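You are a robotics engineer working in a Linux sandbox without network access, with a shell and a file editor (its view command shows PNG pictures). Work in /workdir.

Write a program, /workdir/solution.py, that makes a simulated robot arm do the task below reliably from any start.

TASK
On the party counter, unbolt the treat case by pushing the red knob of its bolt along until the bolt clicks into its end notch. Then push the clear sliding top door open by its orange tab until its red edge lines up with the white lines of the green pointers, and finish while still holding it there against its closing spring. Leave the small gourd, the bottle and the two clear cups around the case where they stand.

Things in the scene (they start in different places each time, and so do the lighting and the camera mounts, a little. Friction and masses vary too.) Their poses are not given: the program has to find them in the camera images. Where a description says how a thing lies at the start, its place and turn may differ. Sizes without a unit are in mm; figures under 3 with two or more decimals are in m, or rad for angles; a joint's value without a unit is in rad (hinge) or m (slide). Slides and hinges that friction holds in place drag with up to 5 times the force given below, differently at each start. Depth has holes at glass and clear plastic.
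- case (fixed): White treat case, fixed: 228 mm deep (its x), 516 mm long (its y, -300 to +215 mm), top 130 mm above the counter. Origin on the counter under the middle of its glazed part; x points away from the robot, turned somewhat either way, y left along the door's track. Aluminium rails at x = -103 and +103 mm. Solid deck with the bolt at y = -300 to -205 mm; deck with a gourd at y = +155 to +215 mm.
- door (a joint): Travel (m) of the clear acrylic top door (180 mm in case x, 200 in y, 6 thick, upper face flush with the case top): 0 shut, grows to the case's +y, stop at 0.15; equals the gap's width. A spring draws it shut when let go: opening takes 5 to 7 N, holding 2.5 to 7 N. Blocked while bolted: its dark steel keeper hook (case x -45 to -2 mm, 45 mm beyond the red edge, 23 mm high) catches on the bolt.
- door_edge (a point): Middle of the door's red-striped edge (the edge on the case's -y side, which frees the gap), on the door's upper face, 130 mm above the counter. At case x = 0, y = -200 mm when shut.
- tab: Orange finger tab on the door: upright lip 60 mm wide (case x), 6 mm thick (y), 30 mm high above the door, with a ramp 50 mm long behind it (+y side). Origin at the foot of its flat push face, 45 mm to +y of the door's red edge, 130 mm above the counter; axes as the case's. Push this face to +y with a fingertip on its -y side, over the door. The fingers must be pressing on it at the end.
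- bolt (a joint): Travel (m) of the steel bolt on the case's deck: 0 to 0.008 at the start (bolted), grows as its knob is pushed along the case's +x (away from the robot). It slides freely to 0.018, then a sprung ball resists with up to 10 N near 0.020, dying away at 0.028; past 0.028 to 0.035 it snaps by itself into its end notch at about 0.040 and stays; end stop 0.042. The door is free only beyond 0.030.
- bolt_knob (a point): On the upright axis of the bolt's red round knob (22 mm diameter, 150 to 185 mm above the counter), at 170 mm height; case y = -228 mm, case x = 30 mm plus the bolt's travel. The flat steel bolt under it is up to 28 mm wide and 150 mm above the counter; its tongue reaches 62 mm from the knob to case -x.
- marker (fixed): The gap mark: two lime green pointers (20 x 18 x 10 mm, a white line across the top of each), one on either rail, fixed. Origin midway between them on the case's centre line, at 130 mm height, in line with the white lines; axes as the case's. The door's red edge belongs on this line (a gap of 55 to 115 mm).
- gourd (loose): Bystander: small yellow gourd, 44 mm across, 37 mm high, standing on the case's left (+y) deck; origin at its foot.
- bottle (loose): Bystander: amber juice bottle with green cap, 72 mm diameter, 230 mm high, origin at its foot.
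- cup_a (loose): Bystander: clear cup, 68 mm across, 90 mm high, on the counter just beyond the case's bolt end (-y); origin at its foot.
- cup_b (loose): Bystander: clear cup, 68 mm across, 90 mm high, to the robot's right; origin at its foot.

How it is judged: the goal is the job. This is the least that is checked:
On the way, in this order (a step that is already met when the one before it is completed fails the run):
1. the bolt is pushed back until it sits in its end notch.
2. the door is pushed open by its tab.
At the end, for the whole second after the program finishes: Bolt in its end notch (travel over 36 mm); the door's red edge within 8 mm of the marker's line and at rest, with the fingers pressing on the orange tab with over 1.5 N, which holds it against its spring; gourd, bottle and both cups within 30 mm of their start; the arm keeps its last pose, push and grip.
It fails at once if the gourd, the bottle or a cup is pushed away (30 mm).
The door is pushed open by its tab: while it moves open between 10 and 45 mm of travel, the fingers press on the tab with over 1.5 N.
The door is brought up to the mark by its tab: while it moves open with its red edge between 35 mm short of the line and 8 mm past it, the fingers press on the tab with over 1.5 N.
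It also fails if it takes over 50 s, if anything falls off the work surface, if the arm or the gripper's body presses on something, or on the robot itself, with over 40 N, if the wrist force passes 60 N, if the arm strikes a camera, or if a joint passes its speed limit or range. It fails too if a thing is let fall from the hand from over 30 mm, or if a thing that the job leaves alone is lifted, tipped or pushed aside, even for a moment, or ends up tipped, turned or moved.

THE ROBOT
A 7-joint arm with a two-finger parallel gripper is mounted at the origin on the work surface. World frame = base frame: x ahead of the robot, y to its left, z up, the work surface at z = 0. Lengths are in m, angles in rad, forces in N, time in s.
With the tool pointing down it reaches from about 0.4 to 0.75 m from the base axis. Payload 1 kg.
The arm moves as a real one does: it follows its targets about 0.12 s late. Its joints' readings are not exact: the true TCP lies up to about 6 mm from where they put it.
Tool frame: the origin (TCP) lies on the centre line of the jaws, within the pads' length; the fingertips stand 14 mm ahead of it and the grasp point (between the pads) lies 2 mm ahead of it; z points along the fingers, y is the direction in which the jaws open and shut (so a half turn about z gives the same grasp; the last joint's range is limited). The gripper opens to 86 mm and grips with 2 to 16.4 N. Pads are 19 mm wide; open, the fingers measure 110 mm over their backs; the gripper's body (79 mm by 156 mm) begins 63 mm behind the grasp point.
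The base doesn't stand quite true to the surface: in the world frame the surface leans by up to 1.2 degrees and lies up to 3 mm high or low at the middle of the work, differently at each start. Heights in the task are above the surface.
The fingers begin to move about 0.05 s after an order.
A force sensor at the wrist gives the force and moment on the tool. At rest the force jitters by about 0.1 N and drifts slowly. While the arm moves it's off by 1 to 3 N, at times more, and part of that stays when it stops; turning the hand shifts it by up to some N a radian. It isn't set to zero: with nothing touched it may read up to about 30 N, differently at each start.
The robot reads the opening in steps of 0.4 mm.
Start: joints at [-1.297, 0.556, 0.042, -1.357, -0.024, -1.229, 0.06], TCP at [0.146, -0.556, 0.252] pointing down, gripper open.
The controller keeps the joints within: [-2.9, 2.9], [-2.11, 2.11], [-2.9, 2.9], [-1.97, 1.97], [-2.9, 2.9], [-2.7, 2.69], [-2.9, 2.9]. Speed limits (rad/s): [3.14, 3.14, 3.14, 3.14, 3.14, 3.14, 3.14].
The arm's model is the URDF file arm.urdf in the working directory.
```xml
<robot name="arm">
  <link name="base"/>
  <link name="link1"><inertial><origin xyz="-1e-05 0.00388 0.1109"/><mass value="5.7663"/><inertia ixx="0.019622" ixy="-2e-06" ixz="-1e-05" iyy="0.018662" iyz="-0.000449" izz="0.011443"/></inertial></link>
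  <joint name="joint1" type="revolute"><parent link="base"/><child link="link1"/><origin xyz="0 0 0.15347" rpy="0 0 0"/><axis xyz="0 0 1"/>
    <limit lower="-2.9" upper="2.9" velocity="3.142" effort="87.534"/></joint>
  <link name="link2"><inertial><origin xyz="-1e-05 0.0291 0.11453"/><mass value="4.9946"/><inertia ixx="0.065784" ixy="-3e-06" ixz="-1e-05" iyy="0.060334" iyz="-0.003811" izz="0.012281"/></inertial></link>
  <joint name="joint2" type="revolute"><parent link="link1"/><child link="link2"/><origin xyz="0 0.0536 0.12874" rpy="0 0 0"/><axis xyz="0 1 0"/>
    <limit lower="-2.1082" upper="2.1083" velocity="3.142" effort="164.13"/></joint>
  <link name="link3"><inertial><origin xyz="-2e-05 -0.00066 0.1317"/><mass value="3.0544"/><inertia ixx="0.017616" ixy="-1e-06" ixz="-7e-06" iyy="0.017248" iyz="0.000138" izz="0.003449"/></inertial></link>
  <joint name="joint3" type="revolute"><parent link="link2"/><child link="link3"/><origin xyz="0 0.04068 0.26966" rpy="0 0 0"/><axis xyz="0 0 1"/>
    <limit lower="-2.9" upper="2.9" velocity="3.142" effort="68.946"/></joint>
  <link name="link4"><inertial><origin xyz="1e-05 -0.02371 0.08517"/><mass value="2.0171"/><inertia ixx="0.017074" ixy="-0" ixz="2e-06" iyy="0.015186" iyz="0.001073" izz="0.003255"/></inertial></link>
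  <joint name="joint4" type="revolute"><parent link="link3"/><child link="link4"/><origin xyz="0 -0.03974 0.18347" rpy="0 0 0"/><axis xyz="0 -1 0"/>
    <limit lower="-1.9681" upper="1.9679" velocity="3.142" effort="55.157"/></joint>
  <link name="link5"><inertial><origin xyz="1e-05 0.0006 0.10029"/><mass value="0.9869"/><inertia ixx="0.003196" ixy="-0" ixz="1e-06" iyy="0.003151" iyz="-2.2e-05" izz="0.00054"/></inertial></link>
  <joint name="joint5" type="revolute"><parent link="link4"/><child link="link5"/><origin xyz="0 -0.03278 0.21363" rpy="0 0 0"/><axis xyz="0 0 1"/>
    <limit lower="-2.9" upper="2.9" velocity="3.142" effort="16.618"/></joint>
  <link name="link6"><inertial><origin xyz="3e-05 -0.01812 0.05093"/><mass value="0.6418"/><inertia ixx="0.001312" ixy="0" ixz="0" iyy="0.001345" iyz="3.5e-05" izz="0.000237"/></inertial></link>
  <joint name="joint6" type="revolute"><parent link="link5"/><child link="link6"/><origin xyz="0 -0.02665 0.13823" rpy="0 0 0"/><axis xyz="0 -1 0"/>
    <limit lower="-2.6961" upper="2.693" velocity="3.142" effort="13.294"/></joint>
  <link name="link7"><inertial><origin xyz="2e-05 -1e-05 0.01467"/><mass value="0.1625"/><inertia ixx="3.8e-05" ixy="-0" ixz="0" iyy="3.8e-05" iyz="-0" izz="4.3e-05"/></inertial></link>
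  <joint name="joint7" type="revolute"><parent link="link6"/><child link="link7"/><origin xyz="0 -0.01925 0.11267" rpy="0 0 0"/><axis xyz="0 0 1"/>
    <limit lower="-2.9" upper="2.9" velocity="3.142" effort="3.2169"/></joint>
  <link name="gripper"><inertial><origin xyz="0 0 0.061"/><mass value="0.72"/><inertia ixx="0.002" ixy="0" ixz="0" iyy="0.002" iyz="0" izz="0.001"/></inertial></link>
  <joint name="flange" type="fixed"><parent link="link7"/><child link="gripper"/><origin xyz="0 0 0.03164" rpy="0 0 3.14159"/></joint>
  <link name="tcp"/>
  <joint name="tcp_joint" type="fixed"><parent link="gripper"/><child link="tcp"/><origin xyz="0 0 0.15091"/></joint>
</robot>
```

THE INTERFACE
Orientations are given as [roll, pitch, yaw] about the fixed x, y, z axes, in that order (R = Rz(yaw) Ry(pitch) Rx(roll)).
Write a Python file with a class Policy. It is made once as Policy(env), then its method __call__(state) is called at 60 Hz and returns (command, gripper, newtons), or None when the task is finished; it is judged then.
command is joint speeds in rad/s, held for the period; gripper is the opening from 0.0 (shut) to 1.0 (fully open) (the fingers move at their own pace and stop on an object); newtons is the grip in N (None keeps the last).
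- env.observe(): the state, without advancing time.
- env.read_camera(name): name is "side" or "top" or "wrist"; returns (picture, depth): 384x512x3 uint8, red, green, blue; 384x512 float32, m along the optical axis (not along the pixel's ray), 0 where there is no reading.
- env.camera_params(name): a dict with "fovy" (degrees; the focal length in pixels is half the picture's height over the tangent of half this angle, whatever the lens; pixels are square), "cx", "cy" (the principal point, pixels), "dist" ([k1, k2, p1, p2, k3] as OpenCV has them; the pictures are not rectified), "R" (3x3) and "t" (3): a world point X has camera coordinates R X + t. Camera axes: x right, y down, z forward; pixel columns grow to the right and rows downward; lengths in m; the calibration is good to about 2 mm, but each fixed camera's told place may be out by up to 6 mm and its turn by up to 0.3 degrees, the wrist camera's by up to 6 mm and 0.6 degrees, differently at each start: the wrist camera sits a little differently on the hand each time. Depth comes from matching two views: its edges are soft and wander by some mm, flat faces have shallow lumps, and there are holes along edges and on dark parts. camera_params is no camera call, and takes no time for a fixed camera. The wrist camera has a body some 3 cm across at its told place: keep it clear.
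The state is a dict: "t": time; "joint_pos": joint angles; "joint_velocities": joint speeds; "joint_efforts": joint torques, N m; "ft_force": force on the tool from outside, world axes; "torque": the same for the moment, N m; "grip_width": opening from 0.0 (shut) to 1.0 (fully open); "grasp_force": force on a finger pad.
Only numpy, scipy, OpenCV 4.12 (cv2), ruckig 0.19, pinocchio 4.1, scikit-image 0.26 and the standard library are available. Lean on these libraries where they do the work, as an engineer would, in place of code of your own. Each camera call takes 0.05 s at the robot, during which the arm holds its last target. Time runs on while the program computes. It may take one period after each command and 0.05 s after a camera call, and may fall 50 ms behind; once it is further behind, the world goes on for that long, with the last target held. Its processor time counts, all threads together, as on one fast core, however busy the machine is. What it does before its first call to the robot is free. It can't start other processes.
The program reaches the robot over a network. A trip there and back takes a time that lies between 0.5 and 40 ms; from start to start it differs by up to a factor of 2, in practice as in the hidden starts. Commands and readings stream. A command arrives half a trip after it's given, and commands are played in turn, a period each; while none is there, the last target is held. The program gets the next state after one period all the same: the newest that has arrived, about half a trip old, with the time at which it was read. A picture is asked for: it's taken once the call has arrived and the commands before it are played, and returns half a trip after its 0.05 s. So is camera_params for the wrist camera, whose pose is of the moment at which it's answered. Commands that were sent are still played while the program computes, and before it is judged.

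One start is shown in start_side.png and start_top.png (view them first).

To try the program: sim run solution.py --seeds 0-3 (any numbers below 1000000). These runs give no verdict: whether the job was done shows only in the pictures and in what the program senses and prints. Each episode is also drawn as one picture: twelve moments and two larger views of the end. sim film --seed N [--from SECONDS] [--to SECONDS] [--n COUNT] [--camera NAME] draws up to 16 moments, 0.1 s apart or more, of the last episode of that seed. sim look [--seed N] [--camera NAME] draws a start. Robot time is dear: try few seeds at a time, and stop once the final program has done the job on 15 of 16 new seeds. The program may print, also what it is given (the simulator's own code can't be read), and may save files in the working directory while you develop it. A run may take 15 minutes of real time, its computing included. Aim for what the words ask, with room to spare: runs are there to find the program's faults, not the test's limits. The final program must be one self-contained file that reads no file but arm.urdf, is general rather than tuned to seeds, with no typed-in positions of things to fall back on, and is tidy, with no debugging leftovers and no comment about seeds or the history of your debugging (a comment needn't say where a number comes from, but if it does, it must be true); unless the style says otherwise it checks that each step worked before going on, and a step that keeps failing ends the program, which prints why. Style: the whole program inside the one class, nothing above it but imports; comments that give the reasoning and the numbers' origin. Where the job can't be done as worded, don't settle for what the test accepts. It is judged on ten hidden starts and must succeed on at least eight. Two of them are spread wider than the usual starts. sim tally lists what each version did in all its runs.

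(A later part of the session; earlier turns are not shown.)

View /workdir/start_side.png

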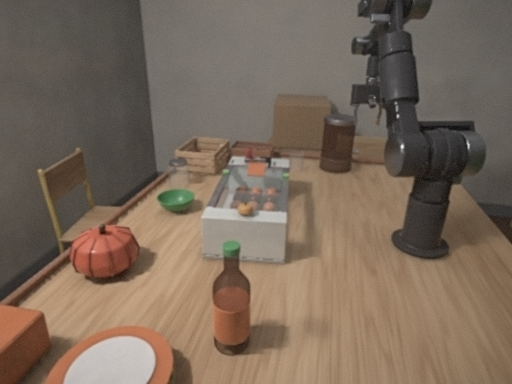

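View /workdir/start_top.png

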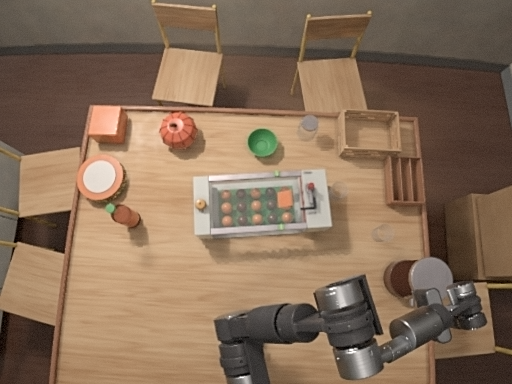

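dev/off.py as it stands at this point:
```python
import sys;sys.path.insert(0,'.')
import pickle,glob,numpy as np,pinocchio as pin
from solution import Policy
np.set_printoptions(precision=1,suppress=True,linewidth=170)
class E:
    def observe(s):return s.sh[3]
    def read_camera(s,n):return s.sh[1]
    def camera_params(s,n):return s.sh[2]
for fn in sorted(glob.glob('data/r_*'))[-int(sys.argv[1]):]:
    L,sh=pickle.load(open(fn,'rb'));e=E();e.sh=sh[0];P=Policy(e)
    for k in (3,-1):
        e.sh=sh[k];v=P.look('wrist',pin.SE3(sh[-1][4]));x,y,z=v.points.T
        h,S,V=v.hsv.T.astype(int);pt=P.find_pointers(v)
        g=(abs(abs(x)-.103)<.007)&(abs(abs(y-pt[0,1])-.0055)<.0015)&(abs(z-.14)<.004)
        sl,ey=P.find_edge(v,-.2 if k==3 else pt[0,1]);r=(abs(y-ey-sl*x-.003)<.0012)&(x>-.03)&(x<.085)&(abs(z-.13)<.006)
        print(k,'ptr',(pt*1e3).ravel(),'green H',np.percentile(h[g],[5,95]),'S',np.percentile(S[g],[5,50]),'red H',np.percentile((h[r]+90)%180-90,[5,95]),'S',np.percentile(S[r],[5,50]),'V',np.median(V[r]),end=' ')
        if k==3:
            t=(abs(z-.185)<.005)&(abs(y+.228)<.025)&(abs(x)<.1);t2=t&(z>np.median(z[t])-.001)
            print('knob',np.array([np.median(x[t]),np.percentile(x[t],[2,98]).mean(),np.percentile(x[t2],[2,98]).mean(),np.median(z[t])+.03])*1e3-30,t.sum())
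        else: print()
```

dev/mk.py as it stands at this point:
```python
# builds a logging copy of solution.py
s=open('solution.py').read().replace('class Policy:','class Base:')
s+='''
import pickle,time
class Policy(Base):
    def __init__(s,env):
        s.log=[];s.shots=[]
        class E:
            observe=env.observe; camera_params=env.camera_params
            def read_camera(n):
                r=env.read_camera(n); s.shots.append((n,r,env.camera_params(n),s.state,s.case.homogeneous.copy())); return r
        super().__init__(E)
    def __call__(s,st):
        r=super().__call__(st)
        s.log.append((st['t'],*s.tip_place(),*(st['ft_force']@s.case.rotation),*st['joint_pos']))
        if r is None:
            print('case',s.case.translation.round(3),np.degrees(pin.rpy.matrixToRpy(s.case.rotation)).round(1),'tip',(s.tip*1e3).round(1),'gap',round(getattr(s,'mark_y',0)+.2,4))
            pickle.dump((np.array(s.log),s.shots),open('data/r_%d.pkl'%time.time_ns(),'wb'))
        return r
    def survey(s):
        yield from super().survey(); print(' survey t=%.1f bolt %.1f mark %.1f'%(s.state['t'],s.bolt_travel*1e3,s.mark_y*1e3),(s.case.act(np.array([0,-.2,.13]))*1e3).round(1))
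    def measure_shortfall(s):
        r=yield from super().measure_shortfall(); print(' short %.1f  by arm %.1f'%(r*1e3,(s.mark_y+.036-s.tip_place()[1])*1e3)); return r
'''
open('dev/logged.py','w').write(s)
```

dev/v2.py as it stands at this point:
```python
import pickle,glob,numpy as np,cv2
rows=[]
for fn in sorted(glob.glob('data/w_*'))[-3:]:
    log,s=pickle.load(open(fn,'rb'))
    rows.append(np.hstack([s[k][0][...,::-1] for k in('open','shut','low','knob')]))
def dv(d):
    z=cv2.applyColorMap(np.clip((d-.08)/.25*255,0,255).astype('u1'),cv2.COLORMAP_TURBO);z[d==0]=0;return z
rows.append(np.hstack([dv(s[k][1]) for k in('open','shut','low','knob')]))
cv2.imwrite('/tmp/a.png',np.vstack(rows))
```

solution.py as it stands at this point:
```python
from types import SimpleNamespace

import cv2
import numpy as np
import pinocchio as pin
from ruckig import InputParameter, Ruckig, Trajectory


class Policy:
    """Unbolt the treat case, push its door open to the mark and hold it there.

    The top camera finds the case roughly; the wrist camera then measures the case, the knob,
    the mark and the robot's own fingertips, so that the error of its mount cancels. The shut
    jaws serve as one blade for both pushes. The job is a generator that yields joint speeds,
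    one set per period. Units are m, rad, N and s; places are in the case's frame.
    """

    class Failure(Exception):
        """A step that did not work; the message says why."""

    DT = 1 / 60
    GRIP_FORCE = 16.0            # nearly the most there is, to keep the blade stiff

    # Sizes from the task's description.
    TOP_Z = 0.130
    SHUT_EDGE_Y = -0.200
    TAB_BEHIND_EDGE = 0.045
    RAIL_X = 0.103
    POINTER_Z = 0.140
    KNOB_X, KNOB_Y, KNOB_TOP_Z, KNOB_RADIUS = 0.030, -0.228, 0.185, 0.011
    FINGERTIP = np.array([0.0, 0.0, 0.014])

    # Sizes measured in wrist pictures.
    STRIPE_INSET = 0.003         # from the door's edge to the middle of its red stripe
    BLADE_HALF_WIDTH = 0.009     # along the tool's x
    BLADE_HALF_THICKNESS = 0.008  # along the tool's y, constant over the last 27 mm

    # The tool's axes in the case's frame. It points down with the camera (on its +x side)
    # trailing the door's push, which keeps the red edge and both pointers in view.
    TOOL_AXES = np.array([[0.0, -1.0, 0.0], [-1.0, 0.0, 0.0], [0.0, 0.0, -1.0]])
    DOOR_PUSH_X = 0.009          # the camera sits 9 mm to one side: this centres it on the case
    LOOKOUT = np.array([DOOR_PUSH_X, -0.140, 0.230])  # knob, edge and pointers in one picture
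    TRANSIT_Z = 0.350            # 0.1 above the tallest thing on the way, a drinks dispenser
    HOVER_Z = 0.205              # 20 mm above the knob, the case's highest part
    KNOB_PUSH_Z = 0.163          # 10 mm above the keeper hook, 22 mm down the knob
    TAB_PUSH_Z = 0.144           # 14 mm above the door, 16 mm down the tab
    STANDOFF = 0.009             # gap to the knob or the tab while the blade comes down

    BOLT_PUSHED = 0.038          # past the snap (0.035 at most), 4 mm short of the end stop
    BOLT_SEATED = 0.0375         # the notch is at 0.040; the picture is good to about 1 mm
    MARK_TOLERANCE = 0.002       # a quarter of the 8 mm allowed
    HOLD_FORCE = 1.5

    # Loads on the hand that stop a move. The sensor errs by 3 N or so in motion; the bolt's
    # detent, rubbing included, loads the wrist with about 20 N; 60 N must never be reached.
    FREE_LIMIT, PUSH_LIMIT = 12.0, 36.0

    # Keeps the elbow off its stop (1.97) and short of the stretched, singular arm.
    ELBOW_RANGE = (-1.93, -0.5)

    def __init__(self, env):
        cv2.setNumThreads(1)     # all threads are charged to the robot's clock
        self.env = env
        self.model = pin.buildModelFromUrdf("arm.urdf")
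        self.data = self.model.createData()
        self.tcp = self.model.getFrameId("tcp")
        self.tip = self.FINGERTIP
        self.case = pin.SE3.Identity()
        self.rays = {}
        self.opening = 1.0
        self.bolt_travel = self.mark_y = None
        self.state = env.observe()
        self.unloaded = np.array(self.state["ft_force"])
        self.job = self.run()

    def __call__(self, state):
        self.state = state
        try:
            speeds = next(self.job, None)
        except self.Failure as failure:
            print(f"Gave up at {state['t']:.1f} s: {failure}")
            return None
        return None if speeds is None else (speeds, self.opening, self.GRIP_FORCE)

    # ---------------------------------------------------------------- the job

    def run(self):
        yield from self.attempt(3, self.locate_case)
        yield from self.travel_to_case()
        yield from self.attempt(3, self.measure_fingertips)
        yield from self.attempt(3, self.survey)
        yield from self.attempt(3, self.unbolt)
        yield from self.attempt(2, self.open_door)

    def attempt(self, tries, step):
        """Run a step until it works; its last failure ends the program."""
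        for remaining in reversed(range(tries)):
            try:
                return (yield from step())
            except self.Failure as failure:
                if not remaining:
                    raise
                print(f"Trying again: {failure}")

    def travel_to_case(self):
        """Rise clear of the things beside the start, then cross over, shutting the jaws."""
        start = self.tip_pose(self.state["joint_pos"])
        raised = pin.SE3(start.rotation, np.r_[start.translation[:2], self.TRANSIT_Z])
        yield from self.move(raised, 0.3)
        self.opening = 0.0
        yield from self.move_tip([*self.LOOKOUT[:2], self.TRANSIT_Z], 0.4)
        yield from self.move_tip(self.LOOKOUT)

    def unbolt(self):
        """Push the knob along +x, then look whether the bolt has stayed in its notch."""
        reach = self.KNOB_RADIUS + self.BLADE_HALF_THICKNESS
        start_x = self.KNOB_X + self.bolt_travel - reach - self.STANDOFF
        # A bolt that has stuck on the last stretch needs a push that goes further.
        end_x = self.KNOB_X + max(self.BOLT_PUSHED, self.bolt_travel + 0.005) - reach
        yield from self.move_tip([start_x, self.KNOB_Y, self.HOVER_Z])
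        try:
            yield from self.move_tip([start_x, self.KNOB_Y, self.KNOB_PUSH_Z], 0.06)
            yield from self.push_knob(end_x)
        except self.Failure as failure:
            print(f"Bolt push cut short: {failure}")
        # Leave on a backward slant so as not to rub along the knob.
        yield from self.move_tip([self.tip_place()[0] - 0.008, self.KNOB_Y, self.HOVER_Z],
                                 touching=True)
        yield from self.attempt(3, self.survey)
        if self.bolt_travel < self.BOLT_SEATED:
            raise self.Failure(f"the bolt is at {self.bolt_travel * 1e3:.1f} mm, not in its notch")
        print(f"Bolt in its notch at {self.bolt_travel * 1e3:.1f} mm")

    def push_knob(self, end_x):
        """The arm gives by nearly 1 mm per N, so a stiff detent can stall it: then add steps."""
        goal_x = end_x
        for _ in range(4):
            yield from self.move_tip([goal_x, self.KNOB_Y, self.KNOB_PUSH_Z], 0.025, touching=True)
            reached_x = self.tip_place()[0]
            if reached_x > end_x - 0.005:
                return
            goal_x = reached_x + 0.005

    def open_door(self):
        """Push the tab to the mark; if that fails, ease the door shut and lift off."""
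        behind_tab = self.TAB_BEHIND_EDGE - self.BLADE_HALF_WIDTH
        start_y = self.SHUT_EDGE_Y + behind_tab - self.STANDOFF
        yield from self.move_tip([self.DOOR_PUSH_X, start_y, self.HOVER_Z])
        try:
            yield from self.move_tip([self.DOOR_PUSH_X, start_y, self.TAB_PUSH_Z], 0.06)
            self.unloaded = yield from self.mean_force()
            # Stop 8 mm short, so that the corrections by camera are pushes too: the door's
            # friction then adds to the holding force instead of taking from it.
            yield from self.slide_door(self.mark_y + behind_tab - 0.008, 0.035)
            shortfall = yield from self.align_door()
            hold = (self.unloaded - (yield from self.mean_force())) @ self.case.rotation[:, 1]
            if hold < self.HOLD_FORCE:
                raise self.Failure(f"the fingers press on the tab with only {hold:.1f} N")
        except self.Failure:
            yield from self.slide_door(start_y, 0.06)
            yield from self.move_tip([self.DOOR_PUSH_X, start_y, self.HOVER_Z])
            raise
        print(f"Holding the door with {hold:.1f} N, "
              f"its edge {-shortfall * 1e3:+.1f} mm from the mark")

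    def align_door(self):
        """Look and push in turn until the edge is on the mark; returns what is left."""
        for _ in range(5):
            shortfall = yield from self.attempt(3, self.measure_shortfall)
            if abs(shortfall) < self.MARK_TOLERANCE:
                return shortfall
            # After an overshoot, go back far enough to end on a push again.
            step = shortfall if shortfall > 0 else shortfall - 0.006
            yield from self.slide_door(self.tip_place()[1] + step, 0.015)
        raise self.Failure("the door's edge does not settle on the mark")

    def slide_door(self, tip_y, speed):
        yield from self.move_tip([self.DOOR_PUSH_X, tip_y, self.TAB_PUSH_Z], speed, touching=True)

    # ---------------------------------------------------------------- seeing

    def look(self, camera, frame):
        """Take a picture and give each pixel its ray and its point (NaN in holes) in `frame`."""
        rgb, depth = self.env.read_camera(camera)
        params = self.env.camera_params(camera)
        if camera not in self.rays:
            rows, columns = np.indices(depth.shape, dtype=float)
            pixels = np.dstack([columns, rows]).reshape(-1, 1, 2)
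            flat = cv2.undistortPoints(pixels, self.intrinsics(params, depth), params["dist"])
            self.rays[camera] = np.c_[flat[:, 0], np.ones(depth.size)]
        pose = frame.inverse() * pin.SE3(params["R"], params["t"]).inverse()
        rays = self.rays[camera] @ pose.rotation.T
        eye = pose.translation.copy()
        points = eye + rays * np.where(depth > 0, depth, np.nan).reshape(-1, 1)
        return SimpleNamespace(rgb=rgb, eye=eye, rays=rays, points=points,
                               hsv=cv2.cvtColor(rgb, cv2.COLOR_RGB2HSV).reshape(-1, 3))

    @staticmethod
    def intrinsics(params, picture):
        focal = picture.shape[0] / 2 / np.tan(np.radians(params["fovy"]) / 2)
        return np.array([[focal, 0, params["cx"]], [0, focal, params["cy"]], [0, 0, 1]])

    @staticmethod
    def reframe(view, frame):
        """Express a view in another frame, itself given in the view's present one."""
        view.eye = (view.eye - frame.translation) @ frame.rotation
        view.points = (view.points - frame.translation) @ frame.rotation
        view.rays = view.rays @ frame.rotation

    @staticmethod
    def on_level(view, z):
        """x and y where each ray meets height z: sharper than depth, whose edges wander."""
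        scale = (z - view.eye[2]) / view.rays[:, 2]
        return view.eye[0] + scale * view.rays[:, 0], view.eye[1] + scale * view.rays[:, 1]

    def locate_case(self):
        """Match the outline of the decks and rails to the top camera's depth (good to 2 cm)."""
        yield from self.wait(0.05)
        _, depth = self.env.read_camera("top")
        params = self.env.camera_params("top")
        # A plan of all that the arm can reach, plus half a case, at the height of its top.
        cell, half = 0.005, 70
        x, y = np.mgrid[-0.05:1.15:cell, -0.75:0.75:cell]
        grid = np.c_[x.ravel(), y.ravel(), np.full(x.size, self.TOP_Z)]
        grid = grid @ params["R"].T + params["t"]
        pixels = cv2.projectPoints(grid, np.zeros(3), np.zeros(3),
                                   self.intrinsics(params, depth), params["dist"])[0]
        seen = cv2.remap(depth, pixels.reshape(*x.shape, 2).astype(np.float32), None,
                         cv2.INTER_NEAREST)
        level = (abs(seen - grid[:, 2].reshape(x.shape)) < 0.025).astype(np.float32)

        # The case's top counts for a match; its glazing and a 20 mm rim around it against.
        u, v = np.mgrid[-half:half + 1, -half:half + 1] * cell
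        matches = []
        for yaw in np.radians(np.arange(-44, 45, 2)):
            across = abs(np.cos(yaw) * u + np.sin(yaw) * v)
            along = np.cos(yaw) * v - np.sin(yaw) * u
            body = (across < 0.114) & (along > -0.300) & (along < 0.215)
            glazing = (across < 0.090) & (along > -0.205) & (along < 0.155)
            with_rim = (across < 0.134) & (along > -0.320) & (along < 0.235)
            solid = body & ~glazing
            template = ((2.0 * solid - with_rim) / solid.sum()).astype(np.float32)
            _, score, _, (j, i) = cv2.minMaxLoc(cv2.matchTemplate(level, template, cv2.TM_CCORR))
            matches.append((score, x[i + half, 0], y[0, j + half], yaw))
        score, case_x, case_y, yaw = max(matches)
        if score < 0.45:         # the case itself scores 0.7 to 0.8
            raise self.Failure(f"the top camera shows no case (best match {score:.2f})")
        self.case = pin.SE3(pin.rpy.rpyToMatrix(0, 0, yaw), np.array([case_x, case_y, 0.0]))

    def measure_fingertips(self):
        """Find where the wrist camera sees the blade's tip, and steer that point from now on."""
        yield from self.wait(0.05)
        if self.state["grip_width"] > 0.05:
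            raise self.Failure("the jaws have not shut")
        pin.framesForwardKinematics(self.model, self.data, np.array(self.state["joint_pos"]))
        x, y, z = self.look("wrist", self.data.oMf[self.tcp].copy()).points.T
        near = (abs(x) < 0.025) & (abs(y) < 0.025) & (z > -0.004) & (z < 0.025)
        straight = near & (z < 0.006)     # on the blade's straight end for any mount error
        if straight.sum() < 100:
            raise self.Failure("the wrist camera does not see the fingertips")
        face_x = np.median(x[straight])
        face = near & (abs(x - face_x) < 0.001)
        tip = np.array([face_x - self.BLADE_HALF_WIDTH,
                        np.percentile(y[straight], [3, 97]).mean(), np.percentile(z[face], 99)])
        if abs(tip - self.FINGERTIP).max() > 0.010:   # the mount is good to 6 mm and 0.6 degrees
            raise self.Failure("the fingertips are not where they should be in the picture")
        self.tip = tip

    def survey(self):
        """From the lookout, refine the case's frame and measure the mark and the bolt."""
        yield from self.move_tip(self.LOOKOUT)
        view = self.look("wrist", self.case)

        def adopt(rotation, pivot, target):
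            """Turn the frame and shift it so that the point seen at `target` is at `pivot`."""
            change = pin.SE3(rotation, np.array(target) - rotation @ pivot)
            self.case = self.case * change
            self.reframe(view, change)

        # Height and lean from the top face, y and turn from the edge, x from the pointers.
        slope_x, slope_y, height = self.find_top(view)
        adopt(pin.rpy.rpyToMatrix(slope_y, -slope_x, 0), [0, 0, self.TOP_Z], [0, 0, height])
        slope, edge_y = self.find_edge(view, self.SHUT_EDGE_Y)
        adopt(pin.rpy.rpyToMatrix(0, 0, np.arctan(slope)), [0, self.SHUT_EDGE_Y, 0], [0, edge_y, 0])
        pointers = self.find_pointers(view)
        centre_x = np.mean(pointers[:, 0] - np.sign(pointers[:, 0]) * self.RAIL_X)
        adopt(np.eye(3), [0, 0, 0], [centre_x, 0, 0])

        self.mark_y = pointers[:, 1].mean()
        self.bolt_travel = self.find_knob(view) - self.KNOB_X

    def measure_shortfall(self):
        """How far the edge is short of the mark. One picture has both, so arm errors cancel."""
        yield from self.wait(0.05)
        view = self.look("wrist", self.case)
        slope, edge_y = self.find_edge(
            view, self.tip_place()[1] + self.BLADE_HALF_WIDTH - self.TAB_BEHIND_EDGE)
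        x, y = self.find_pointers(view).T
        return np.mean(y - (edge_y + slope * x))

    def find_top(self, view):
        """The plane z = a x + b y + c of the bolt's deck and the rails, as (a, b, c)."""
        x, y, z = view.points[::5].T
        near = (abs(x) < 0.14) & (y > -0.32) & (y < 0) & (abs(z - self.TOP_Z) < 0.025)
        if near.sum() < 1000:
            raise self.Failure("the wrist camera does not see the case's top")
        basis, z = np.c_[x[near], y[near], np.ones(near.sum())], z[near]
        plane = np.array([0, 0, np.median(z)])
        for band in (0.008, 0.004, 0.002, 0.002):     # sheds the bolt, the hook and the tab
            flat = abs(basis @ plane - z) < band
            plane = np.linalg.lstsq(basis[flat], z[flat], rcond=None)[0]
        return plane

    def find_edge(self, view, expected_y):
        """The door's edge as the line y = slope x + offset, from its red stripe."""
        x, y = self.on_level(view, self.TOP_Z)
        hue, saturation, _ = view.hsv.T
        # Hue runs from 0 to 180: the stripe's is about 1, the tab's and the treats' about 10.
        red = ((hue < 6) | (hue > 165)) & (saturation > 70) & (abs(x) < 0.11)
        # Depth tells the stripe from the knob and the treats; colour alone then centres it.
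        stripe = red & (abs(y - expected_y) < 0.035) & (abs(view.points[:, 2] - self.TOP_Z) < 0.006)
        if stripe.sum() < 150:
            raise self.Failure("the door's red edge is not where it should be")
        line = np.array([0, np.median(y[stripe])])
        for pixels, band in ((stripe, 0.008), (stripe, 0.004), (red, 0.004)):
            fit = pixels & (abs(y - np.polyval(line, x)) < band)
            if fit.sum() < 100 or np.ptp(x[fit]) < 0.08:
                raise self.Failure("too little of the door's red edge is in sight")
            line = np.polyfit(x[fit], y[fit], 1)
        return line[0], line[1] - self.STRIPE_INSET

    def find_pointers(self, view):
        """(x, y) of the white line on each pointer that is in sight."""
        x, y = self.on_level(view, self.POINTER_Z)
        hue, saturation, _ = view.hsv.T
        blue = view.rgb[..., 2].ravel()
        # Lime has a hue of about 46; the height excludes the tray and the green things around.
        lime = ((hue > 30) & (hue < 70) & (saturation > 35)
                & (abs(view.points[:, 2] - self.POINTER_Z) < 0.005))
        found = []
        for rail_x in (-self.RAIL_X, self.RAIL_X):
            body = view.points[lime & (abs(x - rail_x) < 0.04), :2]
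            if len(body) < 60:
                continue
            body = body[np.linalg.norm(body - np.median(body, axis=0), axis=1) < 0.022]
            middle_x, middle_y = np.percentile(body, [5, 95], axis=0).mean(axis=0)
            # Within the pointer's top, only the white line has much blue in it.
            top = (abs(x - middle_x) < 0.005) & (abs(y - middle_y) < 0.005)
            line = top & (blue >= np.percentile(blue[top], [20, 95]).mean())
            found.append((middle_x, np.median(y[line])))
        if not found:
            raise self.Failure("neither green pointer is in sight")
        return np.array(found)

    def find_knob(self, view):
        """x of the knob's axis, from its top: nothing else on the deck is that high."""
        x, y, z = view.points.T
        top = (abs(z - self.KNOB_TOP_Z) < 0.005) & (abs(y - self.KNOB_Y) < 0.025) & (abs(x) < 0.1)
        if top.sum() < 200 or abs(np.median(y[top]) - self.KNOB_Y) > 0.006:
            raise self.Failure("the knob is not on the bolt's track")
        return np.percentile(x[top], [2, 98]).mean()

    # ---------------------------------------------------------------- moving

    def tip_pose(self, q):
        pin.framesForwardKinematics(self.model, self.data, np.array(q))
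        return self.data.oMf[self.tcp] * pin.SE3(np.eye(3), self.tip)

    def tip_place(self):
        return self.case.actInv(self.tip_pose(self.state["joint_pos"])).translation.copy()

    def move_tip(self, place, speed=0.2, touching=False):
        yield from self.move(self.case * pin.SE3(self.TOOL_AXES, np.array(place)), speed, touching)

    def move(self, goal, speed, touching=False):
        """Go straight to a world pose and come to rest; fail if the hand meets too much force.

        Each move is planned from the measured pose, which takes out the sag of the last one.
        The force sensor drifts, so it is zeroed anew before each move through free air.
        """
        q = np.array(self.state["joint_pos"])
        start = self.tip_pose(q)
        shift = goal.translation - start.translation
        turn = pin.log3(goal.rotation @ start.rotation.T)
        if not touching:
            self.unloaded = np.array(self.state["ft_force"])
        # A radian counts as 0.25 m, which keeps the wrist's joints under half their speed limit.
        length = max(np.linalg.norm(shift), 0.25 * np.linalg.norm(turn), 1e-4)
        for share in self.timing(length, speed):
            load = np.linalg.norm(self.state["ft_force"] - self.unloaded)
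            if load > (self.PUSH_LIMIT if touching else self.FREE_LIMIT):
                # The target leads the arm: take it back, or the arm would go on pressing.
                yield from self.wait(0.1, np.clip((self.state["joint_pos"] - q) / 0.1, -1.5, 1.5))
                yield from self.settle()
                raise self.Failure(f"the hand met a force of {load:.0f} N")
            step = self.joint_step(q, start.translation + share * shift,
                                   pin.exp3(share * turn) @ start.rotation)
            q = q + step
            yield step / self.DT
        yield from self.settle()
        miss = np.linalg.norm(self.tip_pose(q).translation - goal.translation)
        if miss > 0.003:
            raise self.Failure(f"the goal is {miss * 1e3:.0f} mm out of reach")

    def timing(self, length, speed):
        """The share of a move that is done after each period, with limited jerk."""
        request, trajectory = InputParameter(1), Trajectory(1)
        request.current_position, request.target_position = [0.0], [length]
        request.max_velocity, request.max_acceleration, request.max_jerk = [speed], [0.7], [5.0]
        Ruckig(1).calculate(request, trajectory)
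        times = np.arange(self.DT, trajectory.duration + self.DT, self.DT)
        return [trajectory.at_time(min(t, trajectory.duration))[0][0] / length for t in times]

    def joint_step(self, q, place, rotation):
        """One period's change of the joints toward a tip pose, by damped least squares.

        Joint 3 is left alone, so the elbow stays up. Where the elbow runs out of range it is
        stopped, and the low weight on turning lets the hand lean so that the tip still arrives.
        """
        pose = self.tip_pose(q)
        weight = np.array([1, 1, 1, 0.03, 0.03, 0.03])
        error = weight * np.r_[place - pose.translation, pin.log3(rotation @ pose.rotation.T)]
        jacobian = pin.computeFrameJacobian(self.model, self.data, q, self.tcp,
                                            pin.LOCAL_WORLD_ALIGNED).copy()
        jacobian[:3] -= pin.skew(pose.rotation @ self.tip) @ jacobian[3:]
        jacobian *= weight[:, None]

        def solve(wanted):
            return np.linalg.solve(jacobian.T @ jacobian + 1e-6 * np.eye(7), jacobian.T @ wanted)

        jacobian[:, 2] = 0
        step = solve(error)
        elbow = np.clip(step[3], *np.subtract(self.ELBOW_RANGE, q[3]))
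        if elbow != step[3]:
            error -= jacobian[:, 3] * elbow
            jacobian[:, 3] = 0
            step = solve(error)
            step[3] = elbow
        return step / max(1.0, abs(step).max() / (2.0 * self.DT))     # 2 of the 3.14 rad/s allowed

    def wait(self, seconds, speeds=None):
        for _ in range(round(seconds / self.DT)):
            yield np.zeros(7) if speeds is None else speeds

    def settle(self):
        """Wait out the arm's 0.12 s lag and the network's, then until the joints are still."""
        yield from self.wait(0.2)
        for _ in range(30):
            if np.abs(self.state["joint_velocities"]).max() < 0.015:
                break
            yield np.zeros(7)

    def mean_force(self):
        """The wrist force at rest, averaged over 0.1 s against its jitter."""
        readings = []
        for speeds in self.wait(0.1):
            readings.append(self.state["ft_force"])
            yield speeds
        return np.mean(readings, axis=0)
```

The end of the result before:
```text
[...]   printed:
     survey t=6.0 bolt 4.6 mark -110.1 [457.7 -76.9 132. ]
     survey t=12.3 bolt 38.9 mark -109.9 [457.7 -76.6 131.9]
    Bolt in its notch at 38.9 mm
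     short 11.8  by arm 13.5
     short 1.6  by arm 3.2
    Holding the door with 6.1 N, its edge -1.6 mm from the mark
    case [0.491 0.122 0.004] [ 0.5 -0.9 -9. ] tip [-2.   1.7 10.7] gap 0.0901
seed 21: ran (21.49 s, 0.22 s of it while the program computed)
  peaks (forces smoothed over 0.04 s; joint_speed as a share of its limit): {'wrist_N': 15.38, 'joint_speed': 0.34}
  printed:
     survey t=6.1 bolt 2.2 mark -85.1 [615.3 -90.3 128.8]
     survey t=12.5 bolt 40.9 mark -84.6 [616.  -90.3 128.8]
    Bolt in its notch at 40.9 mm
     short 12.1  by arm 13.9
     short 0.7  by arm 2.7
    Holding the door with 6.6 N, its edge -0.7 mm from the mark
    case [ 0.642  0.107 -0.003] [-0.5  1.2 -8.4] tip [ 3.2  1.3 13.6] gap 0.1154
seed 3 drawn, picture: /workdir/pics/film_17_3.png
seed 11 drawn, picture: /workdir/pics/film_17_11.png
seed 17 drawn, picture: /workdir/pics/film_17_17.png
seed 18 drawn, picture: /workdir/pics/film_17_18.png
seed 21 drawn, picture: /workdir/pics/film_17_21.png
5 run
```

```bash
cd /workdir; python dev/off.py 5; cat > dev/k.py <<'E'
exec(open('dev/off.py').read().split('for fn in')[0])
import cv2
rows=[]
for fn in sorted(glob.glob('data/r_*'))[-int(sys.argv[1]):]:
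    L,sh=pickle.load(open(fn,'rb'));n,(im,dep),p,st,_=sh[3];C=pin.SE3(sh[-1][4]);row=[]
    for z in(.185,.150):
        Y,X=np.mgrid[-.26:-.195:.0002,-.02:.11:.0002]
        W=np.c_[X.ravel(),Y.ravel(),0*X.ravel()+z]@C.rotation.T+C.translation
        uv=cv2.projectPoints(W@p['R'].T+p['t'],np.zeros(3),np.zeros(3),Policy.intrinsics(p,dep),p['dist'])[0].reshape(*X.shape,2).astype('f4')
        o=cv2.remap(im,uv,None,cv2.INTER_CUBIC)[...,::-1].copy()
        if z>.16:cv2.circle(o,(450,160),55,(0,255,255),1)
        else:cv2.line(o,(140,0),(140,330),(0,255,255),1)
        row.append(o)
    rows.append(np.hstack(row))
    m=(L[:,3]<.168)&(L[:,2]<-.21);print(C.translation*1e3,'max tip x',L[m,1].max()*1e3)
cv2.imwrite('/tmp/a.png',np.vstack(rows))
E
python dev/k.py 5
```

View /tmp/a.png

```text
3 ptr [-102.6 -110.   102.6 -109.8] green H [46. 48.] S [80. 91.] red H [1. 2.] S [118. 124.] V 157.0 knob [ 38.5  38.9  39.  184.6] 1094
-1 ptr [-102.4 -110.7  102.3 -110.3] green H [45. 48.] S [73. 95.] red H [1. 1.] S [127. 133.] V 191.0 
3 ptr [-103.1  -86.9  103.1  -87.4] green H [45. 48.] S [74. 89.] red H [1. 2.] S [114. 120.] V 144.0 knob [ 38.7  39.   39.2 184.8] 1042
-1 ptr [-101.9  -88.4  104.   -88.5] green H [47. 48.] S [90. 97.] red H [1. 2.] S [127. 131.] V 170.0 
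3 ptr [-102.7 -117.5  102.7 -116.9] green H [43. 48.] S [54. 77.] red H [1. 2.] S [118. 123.] V 139.0 knob [ 40.2  41.1  41.  184.7] 1142
-1 ptr [-103.2 -118.5  102.3 -118.5] green H [46. 48.] S [81.4 95. ] red H [1. 2.] S [116.  123.5] V 185.0 
3 ptr [-101.8 -120.3  101.8 -120.7] green H [45. 48.] S [53.7 84. ] red H [0. 1.] S [122. 128.] V 134.0 knob [ 37.2  37.9  37.8 184.4] 1133
-1 ptr [-101.9 -121.   101.9 -121. ] green H [48. 48.] S [92. 97.] red H [0. 1.] S [120. 134.] V 156.5 
3 ptr [-102.4  -84.2  102.4  -85. ] green H [39. 47.] S [44. 60.] red H [2. 3.] S [109. 117.] V 145.0 knob [ 39.9  40.9  40.7 184.7] 1150
-1 ptr [-101.3  -85.8  103.1  -86.1] green H [41. 47.] S [52.2 89. ] red H [1. 6.] S [ 61.  115.5] V 129.0 
[491.3 121.7   3.6] max tip x 49.63128869578985
[458.2  41.4  -9. ] max tip x 49.59038916279235
[534.   56.4  -1.6] max tip x 48.771110805212935
[433.8 -47.4   2.5] max tip x 48.94945991188087
[642.1 106.8  -3. ] max tip x 49.14464737176731
```

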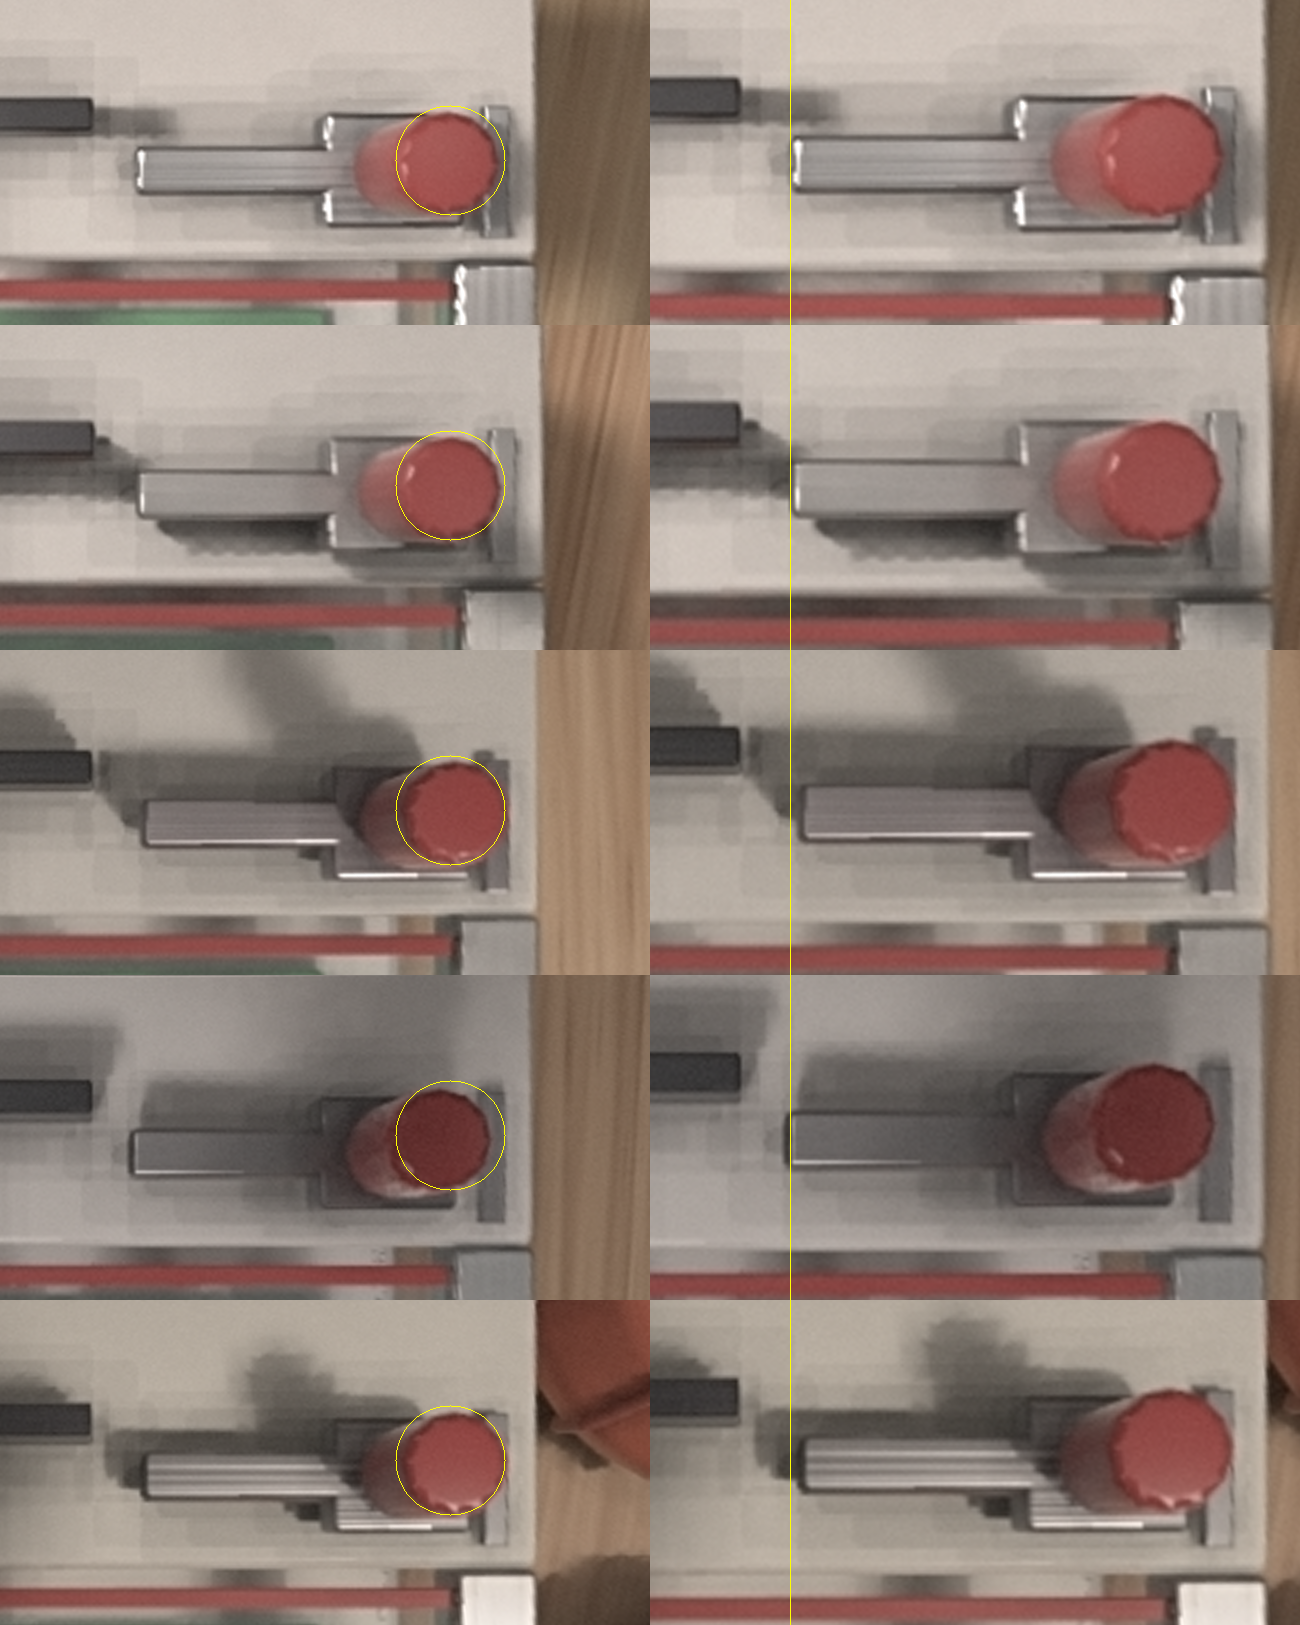

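```bash
cd /workdir; python - <<'E'
s=open('solution.py').read()
def rep(a,b):
    global s
    assert s.count(a)==1,a
    s=s.replace(a,b)
rep("    BOLT_PUSHED = 0.038          # past the snap (0.035 at most), 4 mm short of the end stop",
    "    BOLT_PUSHED = 0.040          # right into the notch, since friction can cut the snap short")
rep("# the notch is at 0.040; the picture is good to about 1 mm","# the 0.036 required, plus the error of the measurement")
rep('''        lime = ((hue > 30) & (hue < 70) & (saturation > 35)
                & (abs(view.points[:, 2] - self.POINTER_Z) < 0.005))
''','''        raised = abs(view.points[:, 2] - self.POINTER_Z) < 0.004
        lime = raised & (hue > 30) & (hue < 70) & (saturation > 35)
''')
rep('''            body = view.points[lime & (abs(x - rail_x) < 0.04), :2]
            if len(body) < 60:
                continue
            body = body[np.linalg.norm(body - np.median(body, axis=0), axis=1) < 0.022]
            middle_x, middle_y = np.percentile(body, [5, 95], axis=0).mean(axis=0)
''','''            green = lime & (abs(x - rail_x) < 0.04)
            if green.sum() < 40:
                continue
            # Glare can bleach part of a pointer, so its outline is taken from the height.
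            body = raised & (abs(x - np.median(x[green])) < 0.02)
            body &= abs(y - np.median(y[green])) < 0.02
            if body.sum() < 100:
                continue
            middle_x, middle_y = np.percentile(view.points[body, :2], [3, 97], axis=0).mean(axis=0)
''')
open('solution.py','w').write(s)
E
python dev/off.py 8 | cut -c1-40; python dev/mk.py
cat dev/logged.py - > dev/fault.py <<'E'
    def run(s):
        yield from s.attempt(3, s.locate_case); yield from s.travel_to_case()
        yield from s.attempt(3, s.measure_fingertips); yield from s.attempt(3, s.survey)
        try: yield from s.open_door()      # still bolted
        except s.Failure as f: print('blocked door:',f, s.state['t'])
        s.n=0
        yield from s.attempt(3, s.unbolt)
        s.mark_y+=0.018                    # forces an overshoot
        yield from s.attempt(2, s.open_door)
    def push_knob(s,x):
        s.n+=1
        yield from super().push_knob(x-0.026 if s.n==1 else x)
E
sim run dev/fault.py --seeds 4
```

```text
3 ptr [-103.  -117.6  102.9 -118.9] gree
-1 ptr [-102.9 -119.1  102.5 -119.4] gre
3 ptr [-102.6 -100.1  102.5 -100.4] gree
-1 ptr [-102.5 -100.8  103.1 -101.1] gre
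3 ptr [-103.   -88.7  103.2  -88.4] gree
-1 ptr [-103.4  -89.6  102.9  -89.8] gre
3 ptr [-103.  -110.   103.2 -109.8] gree
-1 ptr [-102.9 -110.7  102.7 -110.1] gre
3 ptr [-104.   -86.9  103.5  -87.4] gree
-1 ptr [-102.3  -88.6  104.4  -88.7] gre
3 ptr [-103.1 -117.5  103.2 -116.9] gree
-1 ptr [-103.5 -118.7  102.7 -118.5] gre
3 ptr [-102.3 -121.1  102.3 -120.7] gree
-1 ptr [-102.3 -121.   102.5 -121. ] gre
3 ptr [-102.9  -85.   102.6  -84.9] gree
-1 ptr [-101.9  -86.   103.6  -86.1] gre
seed 4: ran (31.63 s, 0.31 s of it while the program computed)
  peaks (forces smoothed over 0.04 s; joint_speed as a share of its limit): {'wrist_N': 36.6, 'joint_speed': 0.34}
  printed:
     survey t=6.0 bolt 6.7 mark -121.6 [ 591.7 -226.2  125.4]
    blocked door: the hand met a force of 36 N 12.25
     survey t=17.3 bolt 14.6 mark -121.6 [ 591.9 -226.7  125.2]
    Trying again: the bolt is at 14.6 mm, not in its notch
     survey t=23.3 bolt 40.7 mark -121.6 [ 591.7 -227.   125.2]
    Bolt in its notch at 40.7 mm
     short -4.8  by arm 15.0
     short 1.2  by arm 21.0
    Holding the door with 3.9 N, its edge -1.2 mm from the mark
    case [ 0.621 -0.029 -0.005] [ 0.1  0.4 -8.5] tip [ 2.7  0.8 18.6] gap 0.0964
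seed 4 drawn, picture: /workdir/pics/film_18_4.png
1 run
```

```bash
cd /workdir; python - <<'E'
s=open('solution.py').read()
a='''            # After an overshoot, go back far enough to end on a push again.
            step = shortfall if shortfall > 0 else shortfall - 0.006
'''
assert a in s
s=s.replace(a,'''            # After an overshoot, go back far enough to end on a push again; the arm's give
            # swallows about 5 mm of a reversal.
            step = shortfall if shortfall > 0 else shortfall - 0.011
''')
open('solution.py','w').write(s)
E
awk 'length>100' solution.py; sim run solution.py --seeds 1000-1015
```

```text
seed 1000: ran (20.57 s, 0.74 s of it while the program computed)
  peaks (forces smoothed over 0.04 s; joint_speed as a share of its limit): {'wrist_N': 20.74, 'joint_speed': 0.36}
  printed:
    Bolt in its notch at 40.6 mm
    Holding the door with 5.9 N, its edge -1.3 mm from the mark
seed 1001: ran (19.54 s, 0.23 s of it while the program computed)
  peaks (forces smoothed over 0.04 s; joint_speed as a share of its limit): {'wrist_N': 15.84, 'joint_speed': 0.29}
  printed:
    Bolt in its notch at 41.1 mm
    Holding the door with 6.0 N, its edge +0.1 mm from the mark
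seed 1002: ran (20.35 s, 0.29 s of it while the program computed)
  peaks (forces smoothed over 0.04 s; joint_speed as a share of its limit): {'wrist_N': 20.08, 'joint_speed': 0.33}
  printed:
    Bolt in its notch at 39.8 mm
    Holding the door with 5.7 N, its edge -1.9 mm from the mark
seed 1003: ran (20.75 s, 0.42 s of it while the program computed)
  peaks (forces smoothed over 0.04 s; joint_speed as a share of its limit): {'wrist_N': 17.82, 'joint_speed': 0.32}
  printed:
    Bolt in its notch at 41.5 mm
    Holding the door with 6.1 N, its edge -0.7 mm from the mark
seed 1004: ran (20.75 s, 0.25 s of it while the program computed)
  peaks (forces smoothed over 0.04 s; joint_speed as a share of its limit): {'wrist_N': 21.2, 'joint_speed': 0.35}
  printed:
    Bolt in its notch at 40.4 mm
    Holding the door with 6.5 N, its edge -1.1 mm from the mark
seed 1005: ran (21.07 s, 0.33 s of it while the program computed)
  peaks (forces smoothed over 0.04 s; joint_speed as a share of its limit): {'wrist_N': 19.71, 'joint_speed': 0.34}
  printed:
    Bolt in its notch at 40.9 mm
    Holding the door with 6.4 N, its edge -0.7 mm from the mark
seed 1006: ran (20.1 s, 0.21 s of it while the program computed)
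  peaks (forces smoothed over 0.04 s; joint_speed as a share of its limit): {'wrist_N': 17.57, 'joint_speed': 0.34}
  printed:
    Bolt in its notch at 39.8 mm
    Holding the door with 5.6 N, its edge -0.8 mm from the mark
seed 1007: ran (21.27 s, 0.26 s of it while the program computed)
  peaks (forces smoothed over 0.04 s; joint_speed as a share of its limit): {'wrist_N': 22.16, 'joint_speed': 0.39}
  printed:
    Bolt in its notch at 40.9 mm
    Holding the door with 6.3 N, its edge -1.5 mm from the mark
seed 1008: ran (20.85 s, 0.23 s of it while the program computed)
  peaks (forces smoothed over 0.04 s; joint_speed as a share of its limit): {'wrist_N': 16.22, 'joint_speed': 0.29}
  printed:
    Bolt in its notch at 41.0 mm
    Holding the door with 6.3 N, its edge -0.8 mm from the mark
seed 1009: ran (20.58 s, 0.36 s of it while the program computed)
  peaks (forces smoothed over 0.04 s; joint_speed as a share of its limit): {'wrist_N': 20.74, 'joint_speed': 0.36}
  printed:
    Bolt in its notch at 40.8 mm
    Holding the door with 6.3 N, its edge -1.5 mm from the mark
seed 1010: ran (21.38 s, 0.48 s of it while the program computed)
  peaks (forces smoothed over 0.04 s; joint_speed as a share of its limit): {'wrist_N': 18.17, 'joint_speed': 0.3}
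  printed:
    Bolt in its notch at 40.5 mm
    Holding the door with 6.2 N, its edge -1.7 mm from the mark
seed 1011: ran (20.19 s, 0.33 s of it while the program computed)
  peaks (forces smoothed over 0.04 s; joint_speed as a share of its limit): {'wrist_N': 20.22, 'joint_speed': 0.37}
  printed:
    Bolt in its notch at 40.7 mm
    Holding the door with 5.8 N, its edge -0.6 mm from the mark
seed 1012: ran (20.35 s, 0.19 s of it while the program computed)
  peaks (forces smoothed over 0.04 s; joint_speed as a share of its limit): {'wrist_N': 15.99, 'joint_speed': 0.28}
  printed:
    Bolt in its notch at 40.7 mm
    Holding the door with 6.2 N, its edge -0.9 mm from the mark
seed 1013: ran (20.22 s, 0.22 s of it while the program computed)
  peaks (forces smoothed over 0.04 s; joint_speed as a share of its limit): {'wrist_N': 17.0, 'joint_speed': 0.31}
  printed:
    Bolt in its notch at 40.1 mm
    Holding the door with 5.3 N, its edge -1.0 mm from the mark
seed 1014: ran (20.07 s, 0.17 s of it while the program computed)
  peaks (forces smoothed over 0.04 s; joint_speed as a share of its limit): {'wrist_N': 19.87, 'joint_speed': 0.28}
  printed:
    Bolt in its notch at 41.4 mm
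    Holding the door with 5.7 N, its edge -1.6 mm from the mark
seed 1015: ran (19.47 s, 0.21 s of it while the program computed)
  peaks (forces smoothed over 0.04 s; joint_speed as a share of its limit): {'wrist_N': 17.47, 'joint_speed': 0.39}
  printed:
    Bolt in its notch at 39.7 mm
    Holding the door with 5.5 N, its edge -1.3 mm from the mark
seed 1000 drawn, picture: /workdir/pics/film_34_1000.png
seed 1001 drawn, picture: /workdir/pics/film_34_1001.png
seed 1002 drawn, picture: /workdir/pics/film_34_1002.png
seed 1003 drawn, picture: /workdir/pics/film_34_1003.png
seed 1004 drawn, picture: /workdir/pics/film_34_1004.png
seed 1005 drawn, picture: /workdir/pics/film_34_1005.png
seed 1006 drawn, picture: /workdir/pics/film_34_1006.png
seed 1007 drawn, picture: /workdir/pics/film_34_1007.png
seed 1008 drawn, picture: /workdir/pics/film_34_1008.png
seed 1009 drawn, picture: /workdir/pics/film_34_1009.png
seed 1010 drawn, picture: /workdir/pics/film_34_1010.png
seed 1011 drawn, picture: /workdir/pics/film_34_1011.png
seed 1012 drawn, picture: /workdir/pics/film_34_1012.png
seed 1013 drawn, picture: /workdir/pics/film_34_1013.png
seed 1014 drawn, picture: /workdir/pics/film_34_1014.png
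seed 1015 drawn, picture: /workdir/pics/film_34_1015.png
16 run
```

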